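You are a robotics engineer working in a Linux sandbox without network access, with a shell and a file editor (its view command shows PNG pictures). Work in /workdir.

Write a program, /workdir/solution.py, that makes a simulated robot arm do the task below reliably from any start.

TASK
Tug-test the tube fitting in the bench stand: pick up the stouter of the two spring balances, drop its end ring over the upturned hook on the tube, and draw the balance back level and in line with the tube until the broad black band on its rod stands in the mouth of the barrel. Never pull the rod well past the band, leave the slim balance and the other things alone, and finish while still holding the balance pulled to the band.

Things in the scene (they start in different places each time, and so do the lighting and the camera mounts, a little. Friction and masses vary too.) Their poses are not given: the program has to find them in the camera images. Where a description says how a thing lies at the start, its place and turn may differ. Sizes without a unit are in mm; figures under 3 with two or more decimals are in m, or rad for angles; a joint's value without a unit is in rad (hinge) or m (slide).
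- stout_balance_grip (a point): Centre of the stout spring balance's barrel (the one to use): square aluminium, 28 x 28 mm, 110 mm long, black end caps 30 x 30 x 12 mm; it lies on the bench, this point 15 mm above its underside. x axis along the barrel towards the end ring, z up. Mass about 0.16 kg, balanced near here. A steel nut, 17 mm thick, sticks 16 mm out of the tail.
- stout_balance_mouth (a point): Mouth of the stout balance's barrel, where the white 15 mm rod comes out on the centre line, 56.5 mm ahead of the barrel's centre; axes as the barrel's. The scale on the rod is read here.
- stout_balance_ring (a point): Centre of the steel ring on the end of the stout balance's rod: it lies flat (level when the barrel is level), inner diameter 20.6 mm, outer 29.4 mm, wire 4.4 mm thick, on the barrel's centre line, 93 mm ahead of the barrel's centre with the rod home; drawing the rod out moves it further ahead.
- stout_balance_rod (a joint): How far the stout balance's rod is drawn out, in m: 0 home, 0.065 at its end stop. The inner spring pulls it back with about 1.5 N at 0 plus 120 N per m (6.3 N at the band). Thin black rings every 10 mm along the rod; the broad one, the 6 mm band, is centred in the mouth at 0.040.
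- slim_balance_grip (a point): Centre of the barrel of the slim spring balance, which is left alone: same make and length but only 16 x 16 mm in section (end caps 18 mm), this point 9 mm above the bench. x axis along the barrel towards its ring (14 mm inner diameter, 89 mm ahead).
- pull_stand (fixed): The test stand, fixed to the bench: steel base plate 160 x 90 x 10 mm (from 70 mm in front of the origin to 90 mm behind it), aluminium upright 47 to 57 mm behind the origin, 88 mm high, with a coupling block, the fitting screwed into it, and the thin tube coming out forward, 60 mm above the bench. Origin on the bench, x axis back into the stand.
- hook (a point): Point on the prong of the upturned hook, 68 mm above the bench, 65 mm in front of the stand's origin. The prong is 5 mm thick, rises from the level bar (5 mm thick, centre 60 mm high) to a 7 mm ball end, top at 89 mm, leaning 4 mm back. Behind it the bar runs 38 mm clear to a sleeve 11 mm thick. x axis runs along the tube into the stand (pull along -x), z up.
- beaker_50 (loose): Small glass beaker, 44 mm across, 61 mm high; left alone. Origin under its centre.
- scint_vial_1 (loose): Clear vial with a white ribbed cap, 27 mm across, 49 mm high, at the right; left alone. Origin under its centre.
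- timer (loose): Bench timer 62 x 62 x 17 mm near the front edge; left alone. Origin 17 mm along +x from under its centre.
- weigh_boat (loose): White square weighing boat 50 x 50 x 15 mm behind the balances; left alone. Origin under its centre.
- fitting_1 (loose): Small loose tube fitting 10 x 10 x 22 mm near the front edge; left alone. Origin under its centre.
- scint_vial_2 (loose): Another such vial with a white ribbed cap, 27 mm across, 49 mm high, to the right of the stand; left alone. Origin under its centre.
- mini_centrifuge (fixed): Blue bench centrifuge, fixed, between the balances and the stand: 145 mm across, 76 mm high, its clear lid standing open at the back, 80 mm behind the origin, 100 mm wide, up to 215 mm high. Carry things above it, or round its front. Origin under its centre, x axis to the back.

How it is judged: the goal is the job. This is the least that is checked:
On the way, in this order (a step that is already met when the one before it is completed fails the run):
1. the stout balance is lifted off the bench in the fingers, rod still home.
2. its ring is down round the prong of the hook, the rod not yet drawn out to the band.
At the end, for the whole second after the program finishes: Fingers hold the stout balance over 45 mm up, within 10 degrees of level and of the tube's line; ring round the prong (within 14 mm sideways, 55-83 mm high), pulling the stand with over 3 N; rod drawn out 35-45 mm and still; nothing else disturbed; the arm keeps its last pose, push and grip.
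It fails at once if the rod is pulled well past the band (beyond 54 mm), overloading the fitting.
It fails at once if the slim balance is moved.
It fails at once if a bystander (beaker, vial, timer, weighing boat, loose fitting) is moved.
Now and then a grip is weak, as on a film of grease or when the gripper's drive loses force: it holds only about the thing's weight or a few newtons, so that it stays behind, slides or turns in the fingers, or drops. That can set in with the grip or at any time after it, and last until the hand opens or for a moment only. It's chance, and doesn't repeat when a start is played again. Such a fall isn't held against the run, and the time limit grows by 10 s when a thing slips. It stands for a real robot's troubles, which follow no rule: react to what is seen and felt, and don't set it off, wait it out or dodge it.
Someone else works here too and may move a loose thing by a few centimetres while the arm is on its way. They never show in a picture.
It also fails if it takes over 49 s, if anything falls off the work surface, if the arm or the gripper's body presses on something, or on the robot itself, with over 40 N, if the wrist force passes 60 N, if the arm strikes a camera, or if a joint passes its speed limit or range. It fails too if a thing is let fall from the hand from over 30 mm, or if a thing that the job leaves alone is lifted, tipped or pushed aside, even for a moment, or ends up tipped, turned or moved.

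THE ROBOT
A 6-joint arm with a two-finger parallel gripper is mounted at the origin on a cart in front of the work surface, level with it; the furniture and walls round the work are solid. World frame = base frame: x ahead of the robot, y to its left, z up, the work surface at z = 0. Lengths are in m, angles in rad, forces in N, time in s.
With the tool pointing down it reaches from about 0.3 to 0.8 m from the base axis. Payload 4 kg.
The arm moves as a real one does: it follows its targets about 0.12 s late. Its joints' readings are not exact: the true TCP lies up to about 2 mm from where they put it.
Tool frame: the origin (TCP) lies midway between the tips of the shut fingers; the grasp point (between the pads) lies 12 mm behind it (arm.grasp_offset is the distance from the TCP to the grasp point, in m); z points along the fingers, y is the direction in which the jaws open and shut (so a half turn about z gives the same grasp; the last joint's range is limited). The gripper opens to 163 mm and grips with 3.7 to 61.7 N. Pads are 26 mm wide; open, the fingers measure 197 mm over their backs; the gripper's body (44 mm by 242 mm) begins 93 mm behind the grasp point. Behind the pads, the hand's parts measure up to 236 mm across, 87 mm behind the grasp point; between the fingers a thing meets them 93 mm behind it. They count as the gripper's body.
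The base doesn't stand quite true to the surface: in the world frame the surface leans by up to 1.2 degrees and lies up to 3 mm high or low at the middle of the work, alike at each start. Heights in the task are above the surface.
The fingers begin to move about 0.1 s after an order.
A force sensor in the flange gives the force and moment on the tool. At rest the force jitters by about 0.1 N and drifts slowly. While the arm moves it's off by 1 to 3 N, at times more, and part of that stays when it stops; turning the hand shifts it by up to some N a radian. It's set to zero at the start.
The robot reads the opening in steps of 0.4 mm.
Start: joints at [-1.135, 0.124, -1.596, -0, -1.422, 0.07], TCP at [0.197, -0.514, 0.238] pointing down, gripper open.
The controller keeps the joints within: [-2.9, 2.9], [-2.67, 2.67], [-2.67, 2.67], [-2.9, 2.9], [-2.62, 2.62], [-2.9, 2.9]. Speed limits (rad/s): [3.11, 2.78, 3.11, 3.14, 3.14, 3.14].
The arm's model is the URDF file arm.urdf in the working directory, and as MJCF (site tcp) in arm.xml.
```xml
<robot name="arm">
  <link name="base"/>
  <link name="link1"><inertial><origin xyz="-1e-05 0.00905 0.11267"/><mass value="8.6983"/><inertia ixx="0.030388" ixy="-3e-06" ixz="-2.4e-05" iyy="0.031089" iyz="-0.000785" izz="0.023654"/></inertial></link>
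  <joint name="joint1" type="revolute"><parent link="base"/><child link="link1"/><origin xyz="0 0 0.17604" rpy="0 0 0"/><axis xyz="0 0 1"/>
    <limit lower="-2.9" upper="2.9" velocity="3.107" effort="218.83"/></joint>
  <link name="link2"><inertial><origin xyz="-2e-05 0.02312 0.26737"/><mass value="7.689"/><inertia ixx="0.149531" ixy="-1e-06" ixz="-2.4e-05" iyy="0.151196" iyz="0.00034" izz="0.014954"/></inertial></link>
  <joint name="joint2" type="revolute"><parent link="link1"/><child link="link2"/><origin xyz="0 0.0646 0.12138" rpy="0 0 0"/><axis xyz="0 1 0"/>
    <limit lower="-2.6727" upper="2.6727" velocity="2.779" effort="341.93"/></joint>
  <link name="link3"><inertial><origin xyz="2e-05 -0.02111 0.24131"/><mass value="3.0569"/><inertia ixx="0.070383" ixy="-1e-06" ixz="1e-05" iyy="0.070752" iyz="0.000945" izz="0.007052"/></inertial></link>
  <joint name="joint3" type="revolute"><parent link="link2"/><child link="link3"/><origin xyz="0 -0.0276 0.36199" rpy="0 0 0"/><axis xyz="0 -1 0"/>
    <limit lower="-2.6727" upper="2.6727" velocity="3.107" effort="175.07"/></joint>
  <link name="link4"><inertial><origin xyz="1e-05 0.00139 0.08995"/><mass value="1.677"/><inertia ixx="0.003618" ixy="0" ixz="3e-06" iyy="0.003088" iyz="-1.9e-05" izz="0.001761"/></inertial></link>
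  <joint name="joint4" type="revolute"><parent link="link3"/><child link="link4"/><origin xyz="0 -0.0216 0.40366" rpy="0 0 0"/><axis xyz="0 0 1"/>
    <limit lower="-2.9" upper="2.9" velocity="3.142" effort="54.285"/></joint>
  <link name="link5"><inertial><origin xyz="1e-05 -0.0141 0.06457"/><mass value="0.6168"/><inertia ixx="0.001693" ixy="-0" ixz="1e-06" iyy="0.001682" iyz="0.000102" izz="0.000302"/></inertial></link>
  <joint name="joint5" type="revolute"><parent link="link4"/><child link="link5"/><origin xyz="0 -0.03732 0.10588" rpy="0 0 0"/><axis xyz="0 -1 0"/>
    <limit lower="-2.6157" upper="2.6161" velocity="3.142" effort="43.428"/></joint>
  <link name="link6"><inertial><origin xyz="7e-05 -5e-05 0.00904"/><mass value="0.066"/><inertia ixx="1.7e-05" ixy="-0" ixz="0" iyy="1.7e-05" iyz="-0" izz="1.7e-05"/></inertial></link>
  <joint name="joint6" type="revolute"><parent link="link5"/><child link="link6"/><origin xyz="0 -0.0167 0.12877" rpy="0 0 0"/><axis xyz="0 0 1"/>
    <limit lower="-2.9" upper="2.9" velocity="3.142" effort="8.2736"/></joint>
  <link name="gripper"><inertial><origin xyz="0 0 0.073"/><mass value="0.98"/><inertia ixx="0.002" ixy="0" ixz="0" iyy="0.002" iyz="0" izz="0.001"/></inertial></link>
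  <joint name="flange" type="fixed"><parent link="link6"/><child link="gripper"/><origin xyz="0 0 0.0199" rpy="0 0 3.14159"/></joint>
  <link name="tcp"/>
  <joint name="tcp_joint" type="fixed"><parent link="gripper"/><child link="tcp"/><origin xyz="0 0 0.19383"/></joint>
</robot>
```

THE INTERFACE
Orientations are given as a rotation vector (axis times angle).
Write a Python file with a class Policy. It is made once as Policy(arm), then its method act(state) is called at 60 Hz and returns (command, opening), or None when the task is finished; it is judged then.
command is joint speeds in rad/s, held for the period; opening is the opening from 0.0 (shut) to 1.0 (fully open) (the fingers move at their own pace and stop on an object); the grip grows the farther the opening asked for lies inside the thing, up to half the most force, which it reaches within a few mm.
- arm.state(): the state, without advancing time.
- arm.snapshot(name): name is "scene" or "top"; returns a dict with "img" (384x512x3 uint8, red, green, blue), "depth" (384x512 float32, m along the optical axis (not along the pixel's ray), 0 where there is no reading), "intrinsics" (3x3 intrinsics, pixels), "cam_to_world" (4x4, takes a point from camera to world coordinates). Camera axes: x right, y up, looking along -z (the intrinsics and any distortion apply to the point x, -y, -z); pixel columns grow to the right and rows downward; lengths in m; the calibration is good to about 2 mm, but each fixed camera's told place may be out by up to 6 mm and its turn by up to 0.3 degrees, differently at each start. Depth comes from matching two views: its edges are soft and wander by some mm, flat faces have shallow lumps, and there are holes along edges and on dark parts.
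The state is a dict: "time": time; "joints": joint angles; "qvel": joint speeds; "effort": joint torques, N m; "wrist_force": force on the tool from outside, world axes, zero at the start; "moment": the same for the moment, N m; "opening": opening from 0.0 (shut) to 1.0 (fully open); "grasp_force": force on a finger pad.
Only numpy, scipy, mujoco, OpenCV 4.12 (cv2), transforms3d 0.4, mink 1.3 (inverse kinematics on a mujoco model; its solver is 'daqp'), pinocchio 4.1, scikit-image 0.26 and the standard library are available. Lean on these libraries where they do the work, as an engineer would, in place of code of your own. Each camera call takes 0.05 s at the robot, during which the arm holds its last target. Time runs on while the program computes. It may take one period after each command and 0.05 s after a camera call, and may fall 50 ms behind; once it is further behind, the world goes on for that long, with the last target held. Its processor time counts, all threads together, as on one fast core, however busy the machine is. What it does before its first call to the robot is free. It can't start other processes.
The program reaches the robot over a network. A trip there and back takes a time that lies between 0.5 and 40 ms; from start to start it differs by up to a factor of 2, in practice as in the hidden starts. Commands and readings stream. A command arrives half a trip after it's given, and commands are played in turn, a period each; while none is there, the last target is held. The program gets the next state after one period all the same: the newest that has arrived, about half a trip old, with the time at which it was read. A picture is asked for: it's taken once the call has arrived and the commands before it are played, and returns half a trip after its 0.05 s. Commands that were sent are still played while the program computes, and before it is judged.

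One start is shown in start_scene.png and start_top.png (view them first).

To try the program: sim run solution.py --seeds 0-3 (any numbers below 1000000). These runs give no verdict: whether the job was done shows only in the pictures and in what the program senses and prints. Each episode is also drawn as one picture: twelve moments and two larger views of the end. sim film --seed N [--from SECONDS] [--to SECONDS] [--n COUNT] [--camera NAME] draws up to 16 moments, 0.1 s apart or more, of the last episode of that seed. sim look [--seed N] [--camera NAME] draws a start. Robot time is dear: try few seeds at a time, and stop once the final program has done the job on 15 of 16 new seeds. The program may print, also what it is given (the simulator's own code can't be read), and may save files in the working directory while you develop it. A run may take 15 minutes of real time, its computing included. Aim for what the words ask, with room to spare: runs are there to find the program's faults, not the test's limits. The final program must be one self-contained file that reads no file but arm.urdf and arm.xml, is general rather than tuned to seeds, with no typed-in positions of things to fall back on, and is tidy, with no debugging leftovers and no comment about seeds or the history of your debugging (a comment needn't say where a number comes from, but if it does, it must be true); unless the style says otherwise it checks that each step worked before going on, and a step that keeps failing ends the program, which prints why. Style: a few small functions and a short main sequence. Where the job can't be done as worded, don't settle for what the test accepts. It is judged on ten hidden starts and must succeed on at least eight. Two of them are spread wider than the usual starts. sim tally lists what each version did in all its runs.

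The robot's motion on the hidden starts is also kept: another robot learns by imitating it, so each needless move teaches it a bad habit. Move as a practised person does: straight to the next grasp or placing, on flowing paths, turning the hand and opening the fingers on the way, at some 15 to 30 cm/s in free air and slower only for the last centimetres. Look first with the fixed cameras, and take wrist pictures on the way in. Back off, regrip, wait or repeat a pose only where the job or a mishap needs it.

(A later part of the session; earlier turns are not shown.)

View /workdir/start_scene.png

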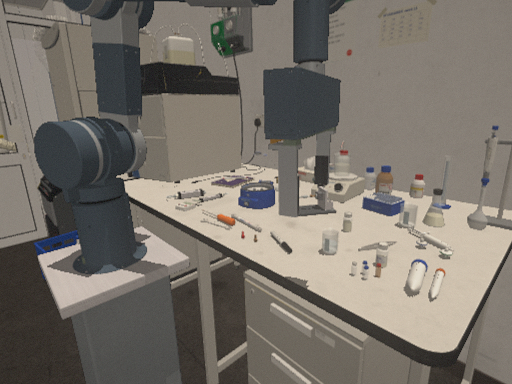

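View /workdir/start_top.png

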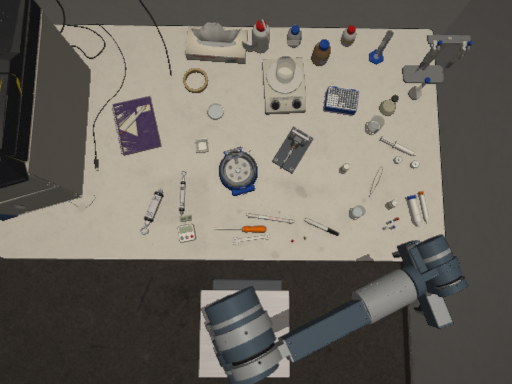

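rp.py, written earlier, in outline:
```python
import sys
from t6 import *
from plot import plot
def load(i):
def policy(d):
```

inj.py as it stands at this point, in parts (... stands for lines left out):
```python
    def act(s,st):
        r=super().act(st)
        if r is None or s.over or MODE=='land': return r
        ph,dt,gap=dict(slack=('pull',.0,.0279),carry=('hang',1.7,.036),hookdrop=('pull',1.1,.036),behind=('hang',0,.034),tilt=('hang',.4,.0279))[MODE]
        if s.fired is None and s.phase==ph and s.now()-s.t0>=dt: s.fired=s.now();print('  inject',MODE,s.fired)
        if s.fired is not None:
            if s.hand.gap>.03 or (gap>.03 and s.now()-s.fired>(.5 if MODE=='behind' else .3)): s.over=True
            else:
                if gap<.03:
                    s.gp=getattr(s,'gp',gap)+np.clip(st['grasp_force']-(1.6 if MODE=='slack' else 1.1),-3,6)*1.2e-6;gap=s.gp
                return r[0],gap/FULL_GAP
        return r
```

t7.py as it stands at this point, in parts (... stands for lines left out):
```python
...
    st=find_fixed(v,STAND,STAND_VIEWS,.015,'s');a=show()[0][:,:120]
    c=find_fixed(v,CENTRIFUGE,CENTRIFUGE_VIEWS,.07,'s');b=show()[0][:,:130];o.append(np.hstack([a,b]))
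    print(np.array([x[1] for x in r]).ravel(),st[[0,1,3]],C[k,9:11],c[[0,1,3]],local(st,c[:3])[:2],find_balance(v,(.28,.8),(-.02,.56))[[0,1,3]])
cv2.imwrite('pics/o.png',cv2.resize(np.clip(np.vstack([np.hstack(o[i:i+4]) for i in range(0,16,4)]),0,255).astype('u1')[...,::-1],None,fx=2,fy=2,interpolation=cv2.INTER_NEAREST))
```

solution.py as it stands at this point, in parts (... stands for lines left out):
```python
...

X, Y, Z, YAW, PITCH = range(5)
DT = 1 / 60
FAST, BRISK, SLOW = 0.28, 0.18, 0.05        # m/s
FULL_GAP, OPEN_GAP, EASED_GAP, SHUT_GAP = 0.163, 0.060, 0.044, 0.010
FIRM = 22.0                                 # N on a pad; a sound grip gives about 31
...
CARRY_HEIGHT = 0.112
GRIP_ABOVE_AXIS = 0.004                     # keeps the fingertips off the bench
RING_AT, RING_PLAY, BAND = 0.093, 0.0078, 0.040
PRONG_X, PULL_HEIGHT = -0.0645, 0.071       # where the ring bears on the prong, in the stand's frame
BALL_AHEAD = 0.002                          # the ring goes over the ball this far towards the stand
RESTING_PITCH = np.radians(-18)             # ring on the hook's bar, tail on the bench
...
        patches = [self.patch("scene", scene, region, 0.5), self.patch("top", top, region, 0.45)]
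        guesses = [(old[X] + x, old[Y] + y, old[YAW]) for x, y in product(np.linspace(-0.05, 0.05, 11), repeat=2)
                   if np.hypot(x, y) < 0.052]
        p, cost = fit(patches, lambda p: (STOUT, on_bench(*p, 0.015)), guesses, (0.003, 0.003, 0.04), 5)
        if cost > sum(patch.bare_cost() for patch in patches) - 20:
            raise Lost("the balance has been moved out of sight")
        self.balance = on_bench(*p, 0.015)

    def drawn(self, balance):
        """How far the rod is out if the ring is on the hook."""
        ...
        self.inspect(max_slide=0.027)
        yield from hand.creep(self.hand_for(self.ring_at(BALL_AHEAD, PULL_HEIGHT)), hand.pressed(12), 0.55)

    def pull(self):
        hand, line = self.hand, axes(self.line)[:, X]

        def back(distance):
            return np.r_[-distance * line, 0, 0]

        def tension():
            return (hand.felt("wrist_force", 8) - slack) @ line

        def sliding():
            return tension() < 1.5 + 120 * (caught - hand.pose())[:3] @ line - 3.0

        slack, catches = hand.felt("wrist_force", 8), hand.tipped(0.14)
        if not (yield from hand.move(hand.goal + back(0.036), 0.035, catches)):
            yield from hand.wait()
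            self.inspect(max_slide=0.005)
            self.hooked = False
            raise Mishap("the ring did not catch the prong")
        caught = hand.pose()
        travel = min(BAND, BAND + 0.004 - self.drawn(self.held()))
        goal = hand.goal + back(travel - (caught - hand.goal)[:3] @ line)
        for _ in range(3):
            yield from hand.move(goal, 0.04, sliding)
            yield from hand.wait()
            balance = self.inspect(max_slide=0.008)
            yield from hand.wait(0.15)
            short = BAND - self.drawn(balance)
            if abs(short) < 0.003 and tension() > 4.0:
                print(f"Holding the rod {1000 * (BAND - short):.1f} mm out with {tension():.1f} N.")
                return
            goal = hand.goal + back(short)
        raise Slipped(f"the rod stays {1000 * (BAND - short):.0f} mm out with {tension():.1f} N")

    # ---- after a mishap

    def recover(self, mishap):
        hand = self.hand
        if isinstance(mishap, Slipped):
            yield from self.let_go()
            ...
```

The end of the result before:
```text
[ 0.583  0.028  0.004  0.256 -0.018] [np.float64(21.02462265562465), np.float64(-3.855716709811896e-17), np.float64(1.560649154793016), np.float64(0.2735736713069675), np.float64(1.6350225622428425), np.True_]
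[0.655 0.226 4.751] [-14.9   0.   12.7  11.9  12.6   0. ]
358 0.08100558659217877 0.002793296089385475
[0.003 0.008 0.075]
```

```bash
cd /workdir; sed -i "s/(1.6 if MODE=='slack' else 1.1)/(2.5 if MODE=='slack' else 8)/; /MODE=='tilt' and s.fired is None/d" inj.py; mk(){ (cat solution.py rec.py; echo "MODE='$1'"; cat inj.py) > dev_$1.py; }
mk slack; mk tilt; cat solution.py rec.py > dev.py; sim run dev.py --seeds 106 | grep -v drawn,;  sim run dev_slack.py --seeds 104| grep -v drawn,; sim run dev_tilt.py --seeds 111 | grep -v drawn,
```

```text
seed 106: ran (20.18 s, 0.86 s of it while the program computed)
  peaks (forces smoothed over 0.04 s; joint_speed as a share of its limit): {'wrist_N': 8.29, 'joint_speed': 0.79}
  printed:
      t=0.0 id 2020905 bal [0.595 0.191 0.019 3.411 0.018] stand [ 0.692 -0.272  0.005 -0.409 -0.016] lean 26 half 3.141592653589793 wrist 0.25 crowd 0.0
      t=7.6 id 2020905 bal [0.52  0.229 0.018 2.611 0.015] stand [ 0.692 -0.272  0.005 -0.409 -0.016] lean -14 half 0.0 wrist -2.33 crowd 0.0
      t=15.2 measure (array([-8.8, -1.5, -1.4]), 'pitch', -0.2, 'ring', array([-72.6,  -1.9, 112.4]), 'drawn', 0.3)
      t=18.5 measure (array([-0.3,  0. , -1.2]), 'pitch', 1.0, 'ring', array([-110.1,    0.6,   69.5]), 'drawn', 37.8)
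    Holding the rod 37.8 mm out with 6.6 N.
1 run
seed 104: ran (23.39 s, 1.38 s of it while the program computed)
  peaks (forces smoothed over 0.04 s; joint_speed as a share of its limit): {'wrist_N': 7.4, 'joint_speed': 0.63}
  printed:
      t=0.0 id 2060728 bal [0.591 0.289 0.019 1.71  0.001] stand [ 0.672 -0.243  0.005 -0.587 -0.014] lean -15 half 0.0 wrist -1.48 crowd 0.0
      t=9.0 measure (array([-8.5, -5.3,  1. ]), 'pitch', 1.1, 'ring', array([-71.7,  -4.1, 113.1]), 'drawn', -0.6)
      inject slack 10.4417
    Mishap: the balance slid out of the fingers.
      t=13.7 measure (array([1.1, 0.1, 3.2]), 'pitch', -10.0, 'ring', array([-56.7,   1.4,  58.7]), 'drawn', -20.8)
      t=13.7 id 2060728 bal [ 0.55  -0.165  0.031  5.738 -0.346] stand [ 0.672 -0.243  0.005 -0.587 -0.014] lean -22 half 0.0 wrist 0.64 crowd 0.0
      t=18.9 measure (array([-0.4, -0. ,  2.2]), 'pitch', 2.5, 'ring', array([-63.7,   0.7,  68.4]), 'drawn', -8.7)
      t=21.7 measure (array([ 0.7,  0. , -1. ]), 'pitch', -0.4, 'ring', array([-111.6,   -0. ,   71.4]), 'drawn', 39.3)
    Holding the rod 39.3 mm out with 6.4 N.
1 run
seed 111: ran (21.8 s, 1.31 s of it while the program computed)
  peaks (forces smoothed over 0.04 s; joint_speed as a share of its limit): {'wrist_N': 7.31, 'joint_speed': 0.48}
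  printed:
      t=0.0 id 2105695 bal [0.532 0.302 0.018 4.619 0.004] stand [ 0.591 -0.358  0.003 -0.323 -0.016] lean -15 half 0.0 wrist 2.42 crowd 0.0
      inject tilt 5.8417
    Mishap: the balance slid out of the fingers.
      t=6.3 id 2105695 bal [0.532 0.302 0.018 4.619 0.004] stand [ 0.591 -0.358  0.003 -0.323 -0.016] lean -15 half 0.0 wrist 2.42 crowd 0.0
    The balance has been moved.
    Mishap: the balance has been moved out of sight.
      t=9.6 id 2105695 bal [ 0.543  0.31   0.018  4.83  -0.   ] stand [ 0.591 -0.358  0.003 -0.323 -0.016] lean -15 half 0.0 wrist 2.25 crowd 0.0
      t=16.6 measure (array([-10.3,  -5.6,  -0.7]), 'pitch', 0.5, 'ring', array([-72. ,  -4.1, 112.7]), 'drawn', -0.3)
      t=20.1 measure (array([ 2.4, -0. , -0.8]), 'pitch', 0.4, 'ring', array([-112.5,   -0.2,   70.5]), 'drawn', 40.2)
    Holding the rod 40.2 mm out with 6.9 N.
1 run
```

```bash
cd /workdir; cat > t11.py <<'E'
from rp import *
rows=[]
for i,truth in ((1804758,(.570,.251)),(2105695,(.543,.31)),(1815072,0),(1833921,0),(1840851,0)):
    d=load(i);a,P=policy(d);sh=d['shots'];k=[k for k in range(2,len(sh)-1) if sh[k][0]=='scene' and sh[k+1][0]=='top' and sh[k+1][2]['time']-sh[k][2]['time']<.2][0]
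    if i==2105695:
        P.second_look(View(sh[3][1]),View(sh[4][1]));k=5
    P.hand.states.append(sh[k][2]);a.shot={'top':sh[k+1][1]};b=P.balance
    try:P.follow(View(sh[k][1]))
    except Lost:print('lost')
    print(i,b[[0,1,3]],spy.last[2],truth);rows.append(np.hstack(show()))
cv2.imwrite('pics/o.png',cv2.resize(np.clip(np.vstack(rows),0,255).astype('u1')[...,::-1],None,fx=4,fy=4,interpolation=cv2.INTER_NEAREST))
E
python3 t11.py
sed -i "s/slack=('pull',.0,.0279)/slack=('pull',.0,.0273)/; s/tilt=('hang',.4,.0279)/tilt=('hang',.4,.0273)/; s/,-3,6)\*1.2e-6/,-3,14)*1.3e-6/; s/else 8)/else 14)/" inj.py; mk(){ (cat solution.py rec.py; echo "MODE='$1'"; cat inj.py) > dev_$1.py; }
mk slack; mk tilt; sim run dev_slack.py --seeds 112| grep -v drawn,; sim run dev_tilt.py --seeds 114 | grep -v drawn,
```

View /workdir/pics/o.png

```text
lost
1804758 [0.556 0.225 1.464] (array([0.574, 0.258, 1.488]), np.float64(155.29680829900153)) (0.57, 0.251)
    cost [(73, 76), (82, 89)]
lost
2105695 [0.532 0.302 4.619] (array([0.55 , 0.311, 4.68 ]), np.float64(263.6217362909867)) (0.543, 0.31)
    cost [(69, 53), (194, 204)]
1815072 [0.584 0.279 3.076] (array([0.614, 0.298, 3.089]), np.float64(318.9892633675066)) 0
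    cost [(99, 194), (220, 225)]
1833921 [0.474 0.452 3.145] (array([0.471, 0.433, 3.144]), np.float64(97.44987011613544)) 0
    cost [(49, 63), (49, 57)]
1840851 [0.647 0.278 2.042] (array([0.659, 0.269, 1.985]), np.float64(117.32135942830078)) 0
    cost [(63, 109), (54, 62)]
seed 112: ran (12.56 s, 0.8 s of it while the program computed)
  peaks (forces smoothed over 0.04 s; joint_speed as a share of its limit): {'wrist_N': 6.02, 'joint_speed': 0.25}
  printed:
      t=0.0 id 2167289 bal [ 0.485  0.205  0.017  0.226 -0.018] stand [ 0.664 -0.195  0.005 -0.643 -0.013] lean -16 half 0.0 wrist 0.4 crowd 0.0
      t=7.5 measure (array([-6.8,  7.7,  0.3]), 'pitch', -0.4, 'ring', array([-71.4,   9.2, 112.6]), 'drawn', -0.9)
      inject slack 8.9667
      t=10.9 measure (array([ 3.6, -0. , -1.2]), 'pitch', 0.7, 'ring', array([-109.9,    0.6,   69.8]), 'drawn', 37.6)
    Holding the rod 37.6 mm out with 5.8 N.
1 run
seed 114: ran (19.51 s, 1.03 s of it while the program computed)
  peaks (forces smoothed over 0.04 s; joint_speed as a share of its limit): {'wrist_N': 18.51, 'joint_speed': 0.55}
  printed:
      t=0.0 id 2199530 bal [0.443 0.284 0.017 3.313 0.018] stand [ 0.601 -0.216  0.003 -0.301 -0.017] lean -14 half 0.0 wrist -2.78 crowd 0.0
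      inject tilt 5.75
      t=8.5 measure (array([-18.6,  -9.8,   0.3]), 'pitch', -0.1, 'ring', array([-81.7,  -6.8, 114.2]), 'drawn', 9.4)
    Mishap: the grip has gone slack.
      t=14.5 measure (array([0.6, 0.5, 1.1]), 'pitch', 0.2, 'ring', array([-59.9,  -0.9, 116.3]), 'drawn', -12.4)
      t=17.8 measure (array([0.5, 0. , 1.1]), 'pitch', 0.4, 'ring', array([-111.6,    0. ,   72.4]), 'drawn', 39.3)
    Holding the rod 39.3 mm out with 6.5 N.
1 run
```

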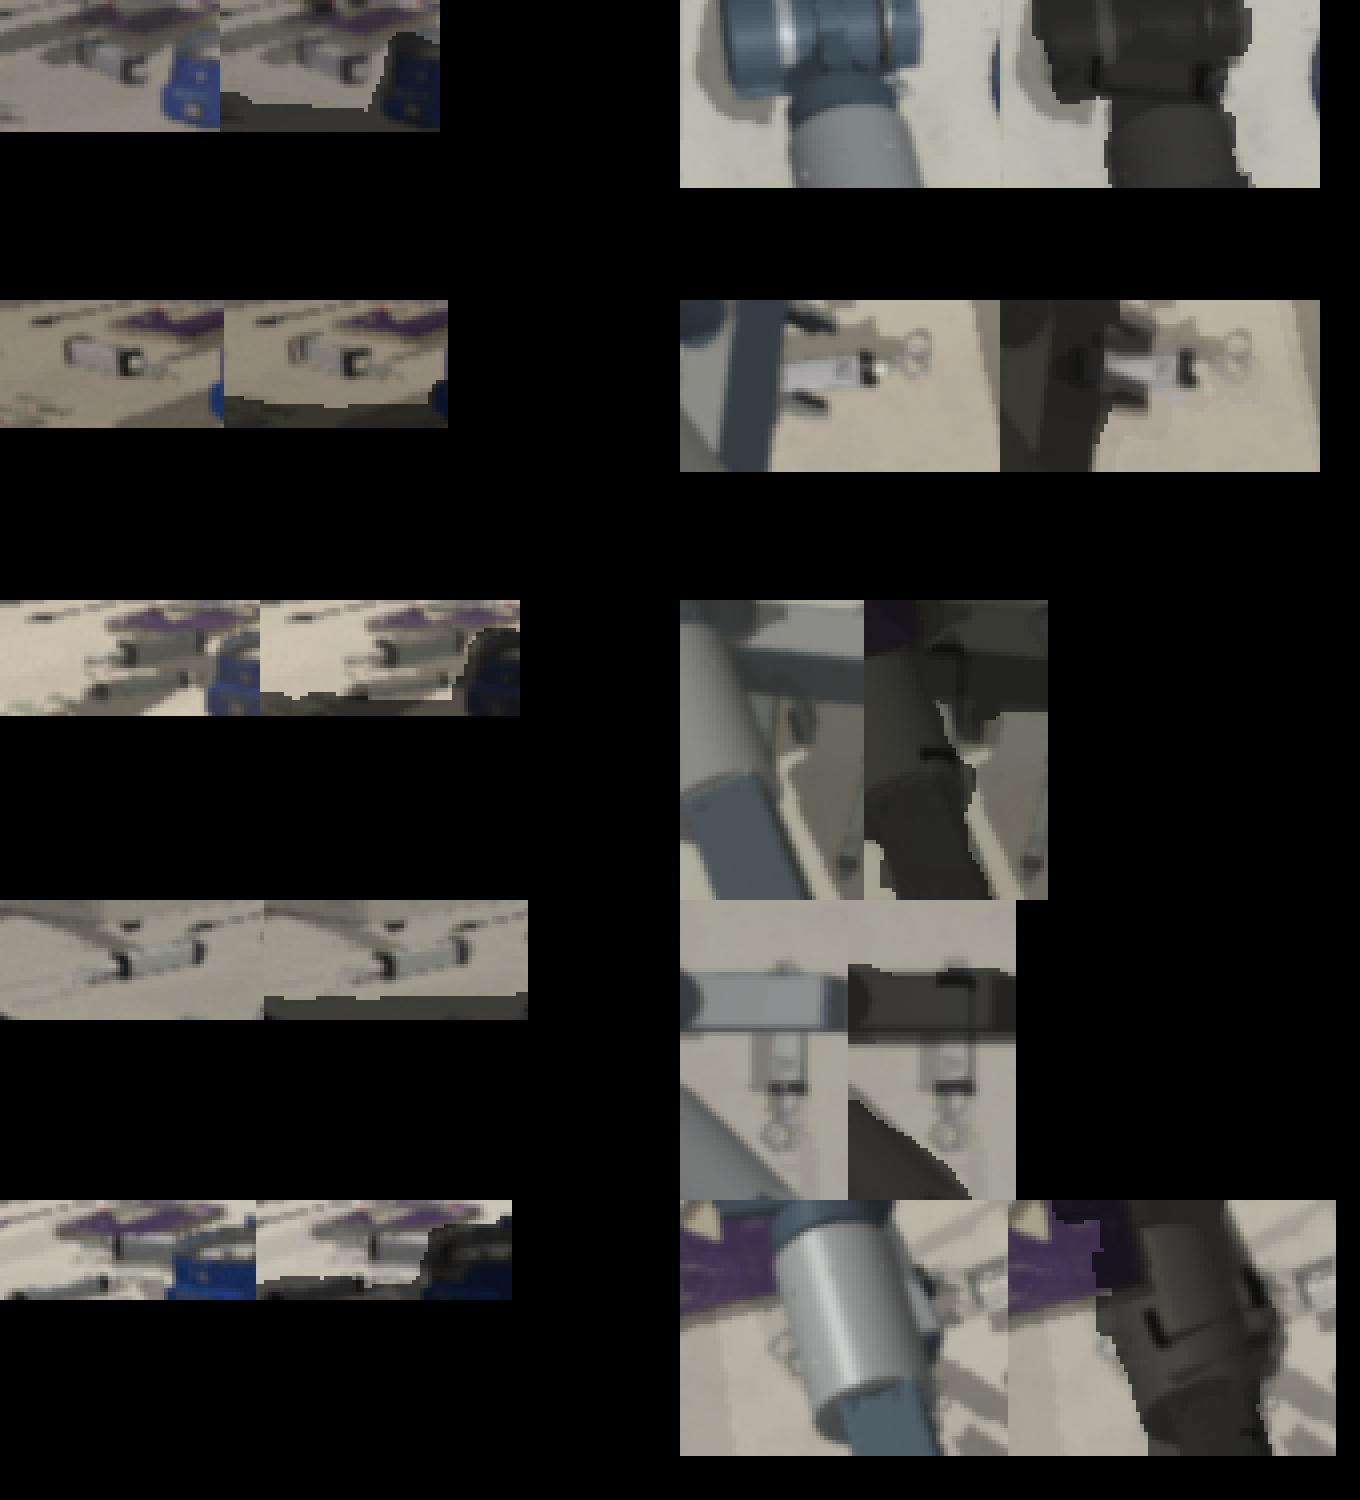

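```bash
cd /workdir; python3 - <<'E'
s=open('solution.py').read()
def rep(a,b):
    global s
    assert s.count(a)>=1,a
    s=s.replace(a,b)
rep('''        p, cost = fit(patches, lambda p: (STOUT, on_bench(*p, 0.015)), guesses, (0.003, 0.003, 0.04), 5)
        if cost > sum(patch.bare_cost() for patch in patches) - 20:
            raise Lost("the balance has been moved out of sight")
        self.balance = on_bench(*p, 0.015)
''','''        p, _ = fit(patches, lambda p: (STOUT, on_bench(*p, 0.015)), guesses, (0.003, 0.003, 0.04), 5)
        self.balance, check = on_bench(*p, 0.015), self.patch("scene", scene, region, 0.2)
        if check.compare((STOUT, self.balance))[3] > check.bare_cost() - 50:
            raise Lost("the balance has been moved out of sight")
''')
rep("abs(short) < 0.003","abs(short) < 0.0025")
open('solution.py','w').write(s)
E
python3 t11.py | grep -v cost; sed -i "s/(2.5 if/(1.9 if/" inj.py;  mk(){ (cat solution.py rec.py; echo "MODE='$1'"; cat inj.py) > dev_$1.py; }
mk slack; sim run dev_slack.py --seeds 112| grep -v drawn,
```

```text
1804758 [0.556 0.225 1.464] (array([0.574, 0.258, 1.488]), np.float64(155.29680829900153)) (0.57, 0.251)
lost
2105695 [0.532 0.302 4.619] (array([0.55 , 0.311, 4.68 ]), np.float64(263.6217362909867)) (0.543, 0.31)
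1815072 [0.584 0.279 3.076] (array([0.614, 0.298, 3.089]), np.float64(318.9892633675066)) 0
1833921 [0.474 0.452 3.145] (array([0.471, 0.433, 3.144]), np.float64(97.44987011613544)) 0
1840851 [0.647 0.278 2.042] (array([0.659, 0.269, 1.985]), np.float64(117.32135942830078)) 0
seed 112: ran (25.7 s, 1.77 s of it while the program computed)
  peaks (forces smoothed over 0.04 s; joint_speed as a share of its limit): {'wrist_N': 6.7, 'joint_speed': 0.25}
  printed:
      t=0.0 id 2264741 bal [ 0.485  0.205  0.017  0.226 -0.018] stand [ 0.664 -0.195  0.005 -0.643 -0.013] lean -16 half 0.0 wrist 0.4 crowd 0.0
      t=7.5 measure (array([-6.8,  7.7,  0.3]), 'pitch', -0.4, 'ring', array([-71.4,   9.1, 112.7]), 'drawn', -0.9)
      inject slack 8.925
      t=10.9 measure (array([ 8. ,  0. , -1.9]), 'pitch', 1.5, 'ring', array([-105.7,    0.5,   67.6]), 'drawn', 33.4)
    Mishap: the balance slid 8 mm and turned 1 deg in the fingers.
    Mishap: the balance slid out of the fingers.
      t=14.0 measure (array([ 0.4, -3.7,  4.9]), 'pitch', -11.7, 'ring', array([-67. ,   5. ,  62.8]), 'drawn', -11.4)
      t=14.0 id 2264741 bal [ 0.542 -0.101  0.032  5.671 -0.374] stand [ 0.664 -0.195  0.005 -0.643 -0.013] lean -22 half 0.0 wrist 0.92 crowd 0.0
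      t=19.1 measure (array([-2. ,  0. ,  1.6]), 'pitch', 0.8, 'ring', array([-65. ,  -0.6,  70.4]), 'drawn', -7.3)
      t=22.0 measure (array([ 0.1,  0. , -0.3]), 'pitch', 2.0, 'ring', array([-115.5,    0.4,   68.5]), 'drawn', 43.1)
      t=23.0 measure (array([-0.2, -0. , -1.1]), 'pitch', -0.2, 'ring', array([-115.3,    0.8,   66.9]), 'drawn', 42.9)
      t=24.0 measure (array([-0.1, -0. ,  0.3]), 'pitch', 0.1, 'ring', array([-112.7,    1.5,   66.9]), 'drawn', 40.3)
    Holding the rod 40.3 mm out with 6.4 N.
1 run
```

```bash
cd /workdir; python3 rp.py 2264741 >/dev/null
```

View /workdir/pics/p2264741.png

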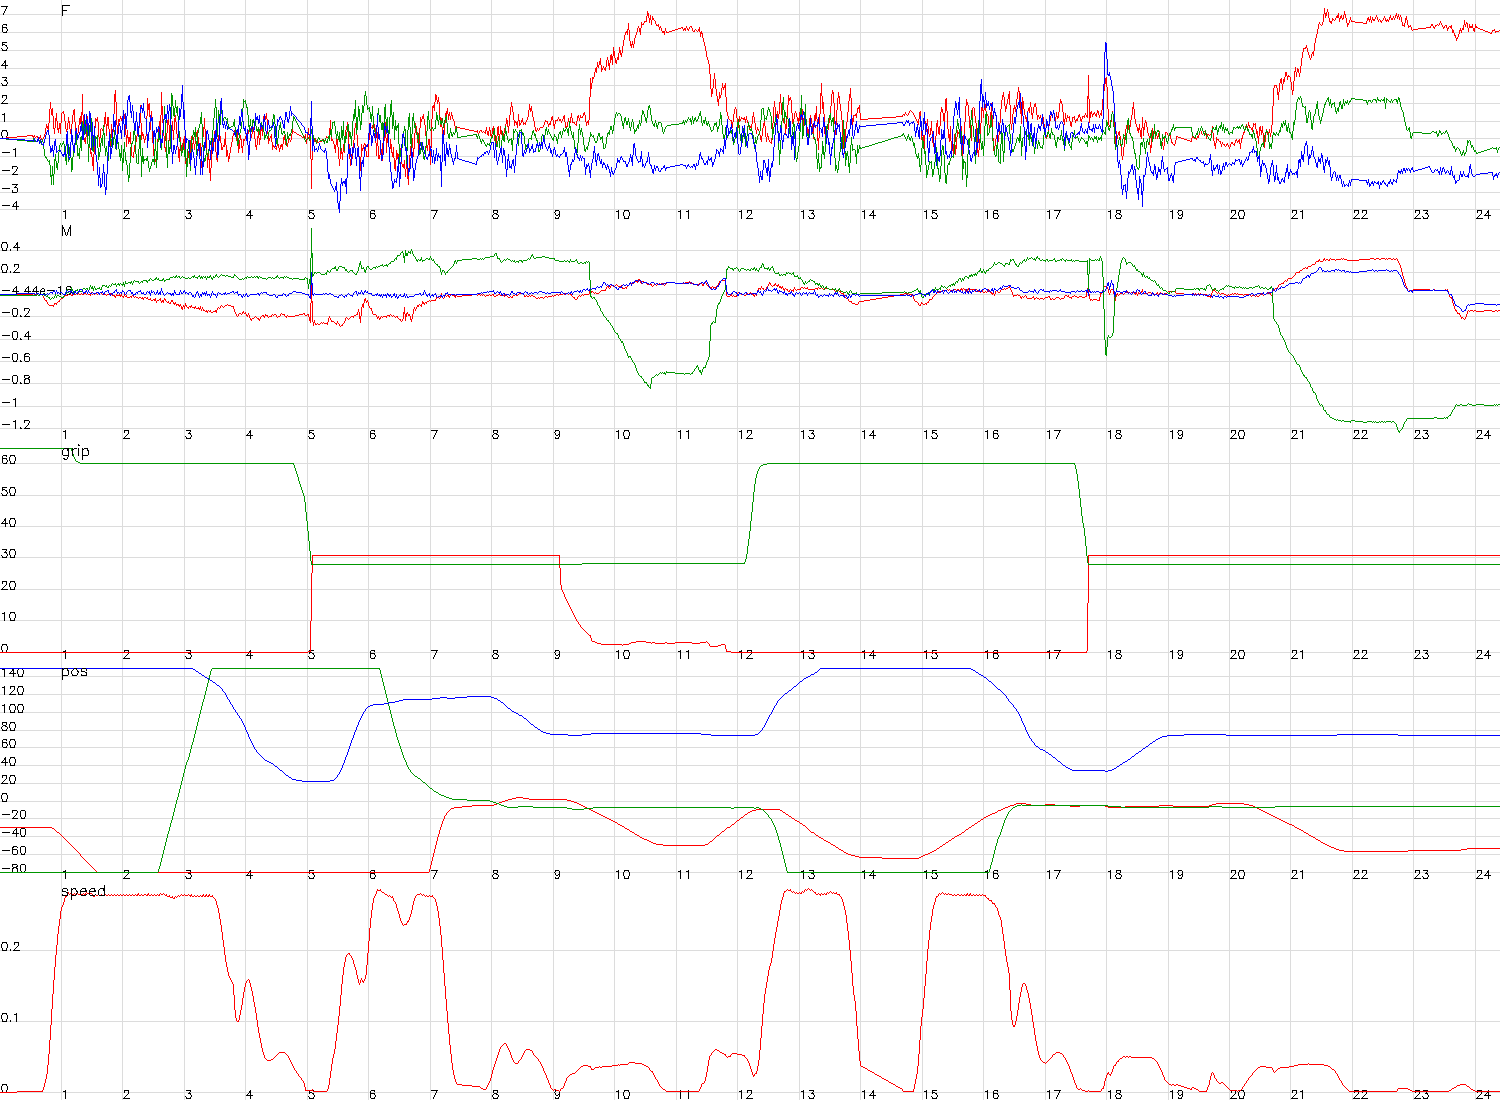

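```bash
cd /workdir; python3 - <<'E'
s=open('solution.py').read()
a=s.index("    def pull(self):");b=s.index("    # ---- after a mishap")
s=s[:a]+'''    def pull(self):
        """Draw back until the ring catches, then the band's distance further; check by sight and force."""
        hand, line = self.hand, axes(self.line)[:, X]
        slack = hand.felt("wrist_force", 8)

        def back(distance):
            return hand.goal - np.r_[distance * line, 0, 0]

        def past_catch(pose):
            return (caught - pose)[:3] @ line

        def tension():
            return (hand.felt("wrist_force", 8) - slack) @ line

        def sliding():
            return tension() < SPRING_PRELOAD + SPRING_RATE * past_catch(hand.pose()) - 3.0

        if not (yield from hand.move(back(0.036), DRAW, hand.tipped(0.14))):
            yield from hand.wait()
            self.inspect(max_slide=0.005)
            self.hooked = False
            raise Mishap("the ring did not catch the prong")
        caught = hand.pose()
        short = min(BAND, BAND + 0.004 - self.drawn(self.held())) - past_catch(hand.goal)
        for _ in range(3):
            yield from hand.move(back(short), DRAW, sliding)
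            yield from hand.wait()
            seen = self.drawn(self.inspect(max_slide=0.008))
            drawn = min(seen, (seen + past_catch(hand.pose())) / 2)    # a slide can only shorten the draw
            short = BAND - drawn
            yield from hand.wait(0.15)
            if abs(short) < 0.0025 and tension() > 4.0:
                print(f"Holding the rod {1000 * drawn:.1f} mm out with {tension():.1f} N.")
                return
        raise Slipped(f"the rod stays {1000 * drawn:.0f} mm out with {tension():.1f} N")

'''+s[b:]
s=s.replace("FAST, BRISK, SLOW = 0.28, 0.18, 0.05        # m/s","FAST, BRISK, SLOW, DRAW = 0.28, 0.18, 0.05, 0.038   # m/s")
s=s.replace("PRONG_X, PULL_HEIGHT","SPRING_PRELOAD, SPRING_RATE = 1.5, 120.0    # N, N/m\nPRONG_X, PULL_HEIGHT",1)
open('solution.py','w').write(s)
E
cat solution.py rec.py - > dev_fake.py <<'E'

_Q=Policy
class Policy(_Q):
    done=False
    def inspect(s,max_slide):
        r=super().inspect(max_slide)
        if s.hooked and not s.done: s.done=True;raise Slipped('faked')
        return r
E
sim run dev_fake.py --seeds 4,107| grep -v drawn,; sed -n '/^# -* motion/,$p' solution.py
```

```text
seed 4: stopped at 14.07 s: the force at the wrist passed 60 N (14.07 s, 0.78 s of it while the program computed)
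  peaks (forces smoothed over 0.04 s; joint_speed as a share of its limit): {'wrist_N': 60.47, 'joint_speed': 0.27}
  printed:
    The centrifuge is in the fingers' way: pulling 4.5 deg off the tube's line.
      t=0.0 id 2352377 bal [ 0.49   0.279  0.017  6.192 -0.018] stand [ 0.679 -0.16   0.005 -0.614 -0.014] lean -16 half 0.0 wrist 1.0 crowd 0.0
      t=8.0 measure (array([-1.1, -4.1, -0.1]), 'pitch', -0.2, 'ring', array([-65. ,  -3.9, 112.4]), 'drawn', -7.0)
      t=11.3 measure (array([ 0.3,  0. , -0.4]), 'pitch', 0.6, 'ring', array([-110.7,   -3. ,   70.6]), 'drawn', 38.5)
    Mishap: faked.
    Mishap: the fingers closed to 42 mm, not on the barrel.
seed 107: ran (20.34 s, 1.24 s of it while the program computed)
  peaks (forces smoothed over 0.04 s; joint_speed as a share of its limit): {'wrist_N': 26.29, 'joint_speed': 0.29}
  printed:
      t=0.0 id 2352383 bal [ 0.402  0.289  0.016  0.749 -0.015] stand [ 0.61  -0.241  0.003 -0.289 -0.017] lean -16 half 0.0 wrist -0.08 crowd 0.0
      t=8.1 measure (array([ 7. , -5.6,  0.4]), 'pitch', 0.7, 'ring', array([-56.7,  -3.1, 110.9]), 'drawn', -15.6)
      t=11.5 measure (array([-0. , -0. ,  0.6]), 'pitch', 1.3, 'ring', array([-112.1,    0.2,   70.6]), 'drawn', 39.8)
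    Mishap: faked.
      t=15.8 measure (array([7.4, 0. , 0.2]), 'pitch', 2.1, 'ring', array([-57.7,  -0.4,  64.9]), 'drawn', -14.6)
      t=18.6 measure (array([ 0.2, -0. , -0.5]), 'pitch', 0.3, 'ring', array([-111.9,    0.3,   71. ]), 'drawn', 39.6)
    Holding the rod 39.2 mm out with 6.7 N.
2 run
# ---------------------------------------------------------------- motion

class Hand:
    """Streams the grasp point along smoothed straight lines. Hand axes: y across the jaws, z up the fingers."""
    BLEND = np.hanning(30)[1:-1] / np.hanning(30).sum()

    def __init__(self, arm):
        model = mujoco.MjModel.from_xml_path("arm.xml")
        self.config, self.trial = mink.Configuration(model), mink.Configuration(model)
        self.task = mink.FrameTask("tcp", "site", position_cost=1.0, orientation_cost=0.3)
        self.limits = [mink.ConfigurationLimit(model, min_distance_from_limits=0.02),
                       mink.VelocityLimit(model, {f"joint{i}": 2.5 for i in range(1, 7)})]
        self.tip = arm.grasp_offset
        self.states = deque([arm.state()], 12)
        self.config.update(self.states[-1]["joints"])
        self.gap, self.holding, self.half_turn = FULL_GAP, False, 0.0
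        self.trail = deque([np.zeros(5)], len(self.BLEND))
        self.halt()

    @property
    def goal(self):
        return self.trail[-1]

    def felt(self, key, count=3):
        """Mean of the latest readings."""
        return np.mean([state[key] for state in list(self.states)[-count:]], axis=0)

    def tool_axes(self):
        return axes((0, 0, 0, self.half_turn, 0)) * [1, -1, -1]

    def pose(self):
        """Where the joints' readings put the hand."""
        self.trial.update(self.states[-1]["joints"])
        tcp = self.trial.get_transform_frame_to_world("tcp", "site")
        R = tcp.rotation().as_matrix() @ self.tool_axes().T
        return self.nearest(np.r_[tcp.translation() + self.tip * R[:, 2], np.arctan2(R[1, 0], R[0, 0]), -np.arcsin(R[2, 0])])

    def nearest(self, pose):
        """The pose with its yaw counted the short way from the present one."""
        return np.r_[pose[:3], self.goal[YAW] + wrap(pose[YAW] - self.goal[YAW]), pose[PITCH]]

    def face(self, half_turn):
        """Choose which of the gripper's two alike sides counts as its front; nothing moves."""
        if half_turn != self.half_turn:
            self.trail.extend([np.r_[p[:3], p[YAW] + half_turn - self.half_turn, -p[PITCH]] for p in self.trail])
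            self.half_turn = half_turn

    def solve(self, config, pose, dt, limits):
        self.task.set_target(mink.SE3.from_rotation_and_translation(
            mink.SO3.from_matrix(axes(pose) @ self.tool_axes()), place(pose, (0, 0, -self.tip))))
        speeds = mink.solve_ik(config, [self.task], dt, "daqp", damping=1e-6, limits=limits)
        config.integrate_inplace(speeds, dt)
        return speeds

    def wrist(self, pose):
        """The last joint's angle at a pose."""
        bearing = np.arctan2(pose[Y], pose[X])
        self.trial.update(np.array([bearing, 0.3, -1.8, 0, -1.0, wrap(bearing + self.half_turn - pose[YAW])]))
        for _ in range(6):
            self.solve(self.trial, pose, 1.0, [])
        return wrap(self.trial.q[5])

    def unwound(self, pose):
        """The pose with its yaw counted the way the last joint can get there."""
        rough = np.arctan2(pose[Y], pose[X]) + self.half_turn - self.wrist(pose)
        return np.r_[pose[:3], rough + wrap(pose[YAW] - rough), pose[PITCH]]

    def step(self, lead):
        self.trail.append(lead)
        self.states.append((yield self.solve(self.config, self.BLEND @ self.trail, DT, self.limits), self.gap / FULL_GAP))
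        if self.holding and (self.felt("opening", 1) * FULL_GAP < 0.02 or self.felt("grasp_force", 12) < 0.1):
            self.holding = False
            raise Dropped("the balance slid out of the fingers")

    def move(self, goal, speed, until=lambda: False):
        """Lead the hand to goal; it arrives a moment later, so moves in a row blend. True if until() cut it short."""
        start = self.goal
        change = np.abs(goal - start)
        ticks = int(max(np.linalg.norm(change[:3]) / speed, change[YAW] / 1.7, change[PITCH] / 0.6) / DT) + 1
        for i in range(1, ticks + 1):
            yield from self.step(start + (goal - start) * i / ticks)
            if until():
                return True
        return False

    def wait(self, seconds=0.55, until=lambda: False):
        """Keep the goal, by default until the arm has come to rest. True if until() cut it short."""
        for _ in range(round(seconds / DT)):
            yield from self.step(self.goal)
            if until():
                return True
        return False

    def halt(self, rise=0.0):
        self.trail.extend([self.pose() + [0, 0, rise, 0, 0]] * len(self.BLEND))

    def creep(self, goal, blocked, settle):
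        """Go slowly to goal. False, stopped short, if blocked() on the way."""
        if (yield from self.move(goal, SLOW, blocked)) or (yield from self.wait(settle, blocked)):
            self.halt(0.002)
            return False
        return True

    def pressed(self, force):
        """A test for a force on the wrist beyond what it feels now."""
        level = self.felt("wrist_force", 8)
        return lambda: np.linalg.norm(self.felt("wrist_force", 1) - level) > force

    def tipped(self, moment):
        """A test for a moment on the wrist beyond what it feels now."""
        level = self.felt("moment", 8)
        return lambda: np.linalg.norm(self.felt("moment", 2) - level) > moment

    def close(self):
        """Grip the barrel; a grip that feels slack is opened and taken again."""
        for _ in range(3):
            self.gap = SHUT_GAP
            self.holding = yield from self.wait(0.6, lambda: self.felt("grasp_force", 4) > FIRM)
            width = self.felt("opening", 1) * FULL_GAP
            if not 0.025 < width < 0.033:
                self.holding = False
                raise Lost(f"the fingers closed to {1000 * width:.0f} mm, not on the barrel")
            if self.holding:
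                return
            yield from self.open()
        raise Lost("the fingers do not grip firmly")

    def open(self):
        self.gap, self.holding = EASED_GAP, False
        yield from self.wait(0.5, lambda: self.felt("opening", 1) * FULL_GAP > EASED_GAP - 0.004)


# ---------------------------------------------------------------- the job

class Policy:
    def __init__(self, arm):
        self.arm, self.hand = arm, Hand(arm)
        self.shift = None           # of the scene camera, to agree with the top one at the stand
        self.skew = np.zeros(3)     # robot's frame minus top camera's, as far as it has shown
        self.grip = None            # the hand's pose in the balance's frame
        self.hooked = False
        self.script = None

    def act(self, state):
        try:
            if self.script is None:
                self.script = self.run()
                return next(self.script)
            return self.script.send(state)
        except StopIteration:
            return None
        except Mishap as mishap:
            print(f"Giving up: {mishap}.")
            return None

    def run(self):
        self.survey()
        mishap = None
        for _ in range(ATTEMPTS):
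            try:
                yield from self.recover(mishap)
                if not self.hand.holding:
                    yield from self.pick()
                yield from self.level() if self.hooked else self.hang()
                yield from self.pull()
                return
            except Mishap as latest:
                mishap = latest
                print(f"Mishap: {mishap}.")
        yield from self.hand.wait()
        raise Mishap(f"{ATTEMPTS} attempts failed, the last because {mishap}")

    # ---- looking

    def view(self, name, shift=0.0):
        return View(self.arm.snapshot(name), shift)

    def survey(self):
        top, scene = self.view("top"), self.view("scene")
        self.stand = find_fixed(top, STAND, STAND_VIEWS, 0.015, "stand")
        centrifuge = find_fixed(top, CENTRIFUGE, CENTRIFUGE_VIEWS, 0.07, "centrifuge")
        self.balance = find_balance(top, (0.28, 0.8), (centrifuge[Y] - 0.05, 0.56))
        self.line = pull_line(self.stand, centrifuge)
        self.surroundings = Surroundings(top, self.balance, centrifuge)
        self.backdrops = {"top": without(top, self.balance), "scene": without(scene, self.balance)}
        self.first_depths = {"top": top.depth, "scene": scene.depth}
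        self.sighting = scene, self.balance

    def second_look(self, top, scene):
        """With the arm over the balances: rid the backdrops of it and its shadow, and match the cameras."""
        for name, view in (("top", top), ("scene", scene)):
            first, old = self.first_depths[name], self.backdrops[name]
            step = np.where((first > 0) & (view.depth > 0), view.depth - first, 0)
            was_hidden, is_hidden = (cv2.dilate(np.uint8(s > 0.3), np.ones((7, 7)))[..., None] for s in (step, -step))
            self.backdrops[name] = np.where(was_hidden, view.img, np.where(is_hidden, old, np.maximum(old, view.img)))
        self.shift = scene_shift(scene, STAND, self.stand)

    def patch(self, name, view, points, dimming):
        """A patch against the camera's backdrop, less what the hand and arm hide."""
        patch = Patch(view, points, self.backdrops[name], dimming)
        depth = view.depth[patch.window]
        nearer = (depth > 0) & (depth < (view.eye - points.mean(0)) @ view.R[:, 2] - 0.15)
        clear = 1 - cv2.dilate(np.uint8(nearer), np.ones((5, 5))).ravel()
        patch.valid = clear * patch.cover((HAND, self.hand.pose()))[:, GROUND]
        return patch

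    def follow(self, scene):
        """Find the balance, just moved a little on the bench, without taking the arm out of the way."""
        (before, old), top = self.sighting, self.view("top")
        if self.shift is None:
            self.second_look(top, scene)
        scene.eye = scene.eye + scene_shift(before, STOUT, old, self.shift)
        region = corners(old, (-0.1, 0.14), 0.05, (-0.015, 0.015))
        patches = [self.patch("scene", scene, region, 0.5), self.patch("top", top, region, 0.45)]
        guesses = [(old[X] + x, old[Y] + y, old[YAW]) for x, y in product(np.linspace(-0.05, 0.05, 11), repeat=2)
                   if np.hypot(x, y) < 0.052]
        p, _ = fit(patches, lambda p: (STOUT, on_bench(*p, 0.015)), guesses, (0.003, 0.003, 0.04), 5)
        self.balance, check = on_bench(*p, 0.015), self.patch("scene", scene, region, 0.2)
        if check.compare((STOUT, self.balance))[3] > check.bare_cost() - 50:
            raise Lost("the balance has been moved out of sight")

    def drawn(self, balance):
        """How far the rod is out if the ring is on the hook."""
        return -local(self.line, balance[:3])[X] - RING_PLAY - RING_AT

    def measure(self, expected):
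        """Pose of the balance near the hook, close to the expected one; None if it is not seen there."""
        region = corners(expected, (-0.075, 0.135), 0.02, (-0.03, 0.03))
        scene, top = self.view("scene", self.shift), self.view("top")
        patches = [self.patch("scene", scene, region, 0.2), self.patch("top", top, region, 0.45)]

        def drawing(p):
            pose = shifted(expected, *p[:3], pitch=p[3])
            return balance_shape(ring_at=1000 * (RING_AT + self.hooked * max(0.0, self.drawn(pose)))), pose

        sideways = 0.0 if self.hooked else 1.0      # on the hook it is known, and the wrist may hide it
        steps = (0.002, 0.002 * sideways, 0.002, 0.04)
        guesses = [(x, 0, 0, pitch) for x in np.linspace(-0.032, 0.04, 10) for pitch in (-0.4, -0.2, 0, 0.2, 0.4)]
        p, _ = fit(patches[:1], drawing, guesses, steps, 1)
        guesses = [p + [x, y, 0, 0] for x in (-0.004, 0, 0.004) for y in set(sideways * np.linspace(-0.015, 0.015, 7))]
        p, cost = fit(patches, drawing, guesses, steps, 4)
        return drawing(p)[1] if cost < sum(patch.bare_cost() for patch in patches) - 80 else None

    def hand_for(self, balance):
        return self.hand.nearest(shifted(balance, *self.grip))

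    def held(self):
        """Where the balance is, going by the hand and the last known grip."""
        pose = self.hand.pose() - [0, 0, 0, 0, self.grip[PITCH]]
        return shifted(pose, *-self.grip[:3])

    def take_grip(self, balance):
        hand = self.hand.pose()
        self.grip = np.r_[local(balance, hand[:3]), 0, hand[PITCH] - balance[PITCH]]

    def inspect(self, max_slide):
        """Measure how the balance sits in the fingers; returns its pose."""
        expected = self.held()
        seen = self.measure(expected)
        if seen is None:
            raise Lost("the balance is not seen in the fingers")
        self.take_grip(seen)
        slide, turn = abs(local(expected, seen[:3])[X]), abs(seen[PITCH] - expected[PITCH])
        if slide > max_slide or turn > np.radians(7) or abs(self.grip[Z]) > 0.014:
            raise Slipped(f"the balance slid {1000 * slide:.0f} mm and turned {np.degrees(turn):.0f} deg in the fingers")
        return seen

    # ---- poses of the balance at the hook

    def ring_at(self, x, height, pitch=0.0):
        return shifted(shifted(self.line, x=x, z=height, pitch=pitch), x=-RING_AT)

    def near_hook(self, balance):
        ring = local(self.stand, place(balance, (RING_AT, 0, 0)))
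        return abs(ring[Y]) < 0.03 and PRONG_X - 0.03 < ring[X] < 0.05

    def wrist_at_hook(self, lean):
        return max(abs(self.hand.wrist(shifted(self.ring_at(x, PULL_HEIGHT), pitch=-lean)))
                   for x in (BALL_AHEAD, -RING_PLAY - BAND))

    # ---- steps

    def plan_grasp(self):
        """Choose the grasp that clears the tall things, and the side of the hand that suits the last joint."""
        def grasp_for(lean, along):
            pose = shifted(self.balance, x=along, z=GRIP_ABOVE_AXIS, pitch=-lean)
            return np.r_[pose[:3] + self.skew, pose[YAW], max(pose[PITCH], -MAX_LEAN)]

        def grasp_cost(option):
            lean, along = option
            return 200 * self.surroundings.crowding([grasp_for(*option)]) + abs(lean - LEAN) + 15 * abs(along)

        def side_cost(half_turn):
            self.hand.face(half_turn)
            here, there = abs(self.hand.wrist(grasp)), self.wrist_at_hook(lean)
            return 100 * (here > WRIST_RANGE) + 10 * (there > WRIST_RANGE) + there

        lean, along = min(product(np.radians(np.arange(-25, 21, 5)), (0.0, -0.016, 0.016)), key=grasp_cost)
        grasp = grasp_for(lean, along)
        if self.surroundings.crowding([grasp]) > 0.02:
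            raise Lost("there is no room for the hand where the balance lies")
        self.hand.face(min((0.0, np.pi), key=side_cost))
        return self.hand.unwound(grasp)

    def travel(self, goal):
        """Rise clear of the low things, then go to goal."""
        hand = self.hand
        clear = max(hand.goal, at_height(hand.goal, CARRY_HEIGHT - 0.01), key=lambda pose: pose[Z])
        route = self.surroundings.route(clear, goal, hand.holding)
        yield from hand.move(clear, BRISK)
        for waypoint in route:
            yield from hand.move(waypoint, FAST)

    def pick(self):
        hand, grasp = self.hand, self.plan_grasp()
        hand.gap = OPEN_GAP
        yield from self.travel(at_height(grasp, CARRY_HEIGHT + 0.01))
        yield from hand.move(grasp + [0, 0, 0.034, 0, 0], BRISK)
        scene = self.view("scene")
        if self.sighting and has_moved(*self.sighting, scene):
            print("The balance has been moved.")
            self.follow(scene)
            grasp = self.plan_grasp()
            yield from hand.move(grasp + [0, 0, 0.034, 0, 0], BRISK)
        if not (yield from hand.creep(grasp, hand.pressed(9), 0.3)):
            raise Lost("the fingers came down on something")
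        if self.shift is None:
            hand.gap = SHUT_GAP
            yield from hand.wait(DT)
            self.second_look(self.view("top"), self.view("scene"))    # while the fingers close
        yield from hand.close()
        self.take_grip(self.balance)
        if self.wrist_at_hook(-self.grip[PITCH]) > WRIST_RANGE:
            yield from self.turn_on_bench()

    def turn_on_bench(self):
        """The last joint cannot bring this grasp in line with the tube: lay the balance round and take it anew."""
        bearing = np.arctan2(self.balance[Y], self.balance[X])
        yaw = self.balance[YAW] - 0.8 * np.sign(wrap(self.balance[YAW] - bearing))
        spot = self.surroundings.free_spot(self.balance, yaw)
        yield from self.travel(at_height(self.hand_for(spot), CARRY_HEIGHT))
        yield from self.hand.move(self.hand_for(spot) + [0, 0, 0.03, 0, 0], BRISK)
        yield from self.lay_down(spot)
        yield from self.pick()

    def lay_down(self, rest):
        """Let the balance rest at the given pose, and open the fingers."""
        hand, goal = self.hand, self.hand_for(rest)
        goal[PITCH] = np.clip(goal[PITCH], -MAX_LEAN, 0.0)
        goal[Z] = max(goal[Z], bench_z(*goal[:2]) + 0.018)
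        yield from hand.creep(goal, hand.pressed(12), 0.45)
        yield from hand.open()
        self.balance, self.sighting = rest, None

    def hang(self):
        hand = self.hand
        if self.near_hook(self.held()) and self.held()[Z] < 0.05:
            yield from hand.move(self.hand_for(shifted(self.held(), x=-0.06, z=0.012)), BRISK)
        hover = shifted(self.ring_at(BALL_AHEAD, CARRY_HEIGHT), *self.grip)
        hover[PITCH] = min(hover[PITCH], np.radians(-11))    # lets the top camera see the ring
        yield from self.travel(hand.unwound(hover))
        yield from hand.wait()
        self.inspect(max_slide=0.027)
        self.skew = self.grip[Y] * axes(self.line)[:, Y]
        if hand.felt("grasp_force") < FIRM:
            raise Slipped("the grip has gone slack")
        yield from hand.move(self.hand_for(self.ring_at(BALL_AHEAD, 0.102)), 2 * SLOW)
        goal = self.hand_for(self.ring_at(BALL_AHEAD, PULL_HEIGHT))
        if not (yield from hand.creep(goal, hand.tipped(0.3), 0.4)) and hand.goal[Z] > goal[Z] + 0.009:
            raise Mishap("the ring came down on the prong's end")
        self.hooked = True

    def level(self):
        """Raise the tail of a balance whose ring is already on the hook."""
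        hand = self.hand
        yield from hand.creep(self.hand_for(self.ring_at(BALL_AHEAD, PULL_HEIGHT)), hand.pressed(12), 0.55)
        self.inspect(max_slide=0.027)
        yield from hand.creep(self.hand_for(self.ring_at(BALL_AHEAD, PULL_HEIGHT)), hand.pressed(12), 0.55)

    def pull(self):
        """Draw back until the ring catches, then the band's distance further; check by sight and force."""
        hand, line = self.hand, axes(self.line)[:, X]
        slack = hand.felt("wrist_force", 8)

        def back(distance):
            return hand.goal - np.r_[distance * line, 0, 0]

        def past_catch(pose):
            return (caught - pose)[:3] @ line

        def tension():
            return (hand.felt("wrist_force", 8) - slack) @ line

        def sliding():
            return tension() < SPRING_PRELOAD + SPRING_RATE * past_catch(hand.pose()) - 3.0

        if not (yield from hand.move(back(0.036), DRAW, hand.tipped(0.14))):
            yield from hand.wait()
            self.inspect(max_slide=0.005)
            self.hooked = False
            raise Mishap("the ring did not catch the prong")
        caught = hand.pose()
        short = min(BAND, BAND + 0.004 - self.drawn(self.held())) - past_catch(hand.goal)
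        for _ in range(3):
            yield from hand.move(back(short), DRAW, sliding)
            yield from hand.wait()
            seen = self.drawn(self.inspect(max_slide=0.008))
            drawn = min(seen, (seen + past_catch(hand.pose())) / 2)    # a slide can only shorten the draw
            short = BAND - drawn
            yield from hand.wait(0.15)
            if abs(short) < 0.0025 and tension() > 4.0:
                print(f"Holding the rod {1000 * drawn:.1f} mm out with {tension():.1f} N.")
                return
        raise Slipped(f"the rod stays {1000 * drawn:.0f} mm out with {tension():.1f} N")

    # ---- after a mishap

    def recover(self, mishap):
        hand = self.hand
        if isinstance(mishap, Slipped):
            yield from self.let_go()
            yield from self.regrip()
        elif isinstance(mishap, Lost):
            above_it = not self.hooked and np.linalg.norm((hand.pose() - self.balance)[:2]) < 0.025
            if hand.holding:
                yield from self.let_go()
            if not (isinstance(mishap, Dropped) and above_it):
                yield from self.look_again()

    def let_go(self):
        """Rest the balance on the bench, leaving its ring on the hook if it is there."""
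        hand = self.hand
        if self.hooked:
            yield from hand.creep(self.hand_for(self.ring_at(0.0, PULL_HEIGHT - 0.003)), hand.pressed(14), 0.0)
            rest = self.ring_at(-0.002, 0.0605, RESTING_PITCH)
        else:
            rest = self.surroundings.free_spot(self.held(), self.line[YAW])
            yield from self.travel(np.r_[at_height(self.hand_for(rest), CARRY_HEIGHT)[:4], hand.goal[PITCH]])
        yield from self.lay_down(rest)

    def regrip(self):
        """Slide the open fingers back to the middle of the resting barrel and close them."""
        hand, goal = self.hand, shifted(self.balance, 0.0, self.grip[Y], GRIP_ABOVE_AXIS, pitch=-LEAN)
        goal[PITCH] = max(goal[PITCH], -MAX_LEAN)
        yield from hand.creep(hand.nearest(goal), hand.pressed(12), 0.35)
        yield from hand.close()
        self.take_grip(self.balance)

    def look_again(self):
        """Swing the arm out of the top camera's way and find the balance."""
        hand, here = self.hand, self.hand.pose()
        hand.gap, self.hooked = OPEN_GAP, False
        bearing = max(np.arctan2(here[Y], here[X]) - 0.75, -1.2)
        aside = np.array([0.45 * np.cos(bearing), 0.45 * np.sin(bearing), 0.18, hand.goal[YAW], 0.0])
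        aside[YAW] += bearing - np.arctan2(here[Y], here[X])
        yield from self.travel(aside)
        yield from hand.wait(0.45)
        top, scene = self.view("top"), self.view("scene")
        self.balance = find_balance(top, (0.28, 0.8), (-0.45, 0.56), self.backdrops["top"])
        self.sighting = scene, self.balance
        if self.near_hook(self.balance):
            seen = self.measure(shifted(self.balance, z=0.01, pitch=RESTING_PITCH / 2))
            if seen is not None and seen[PITCH] < 0.6 * RESTING_PITCH:
                self.balance, self.hooked, self.sighting = seen, True, None
```

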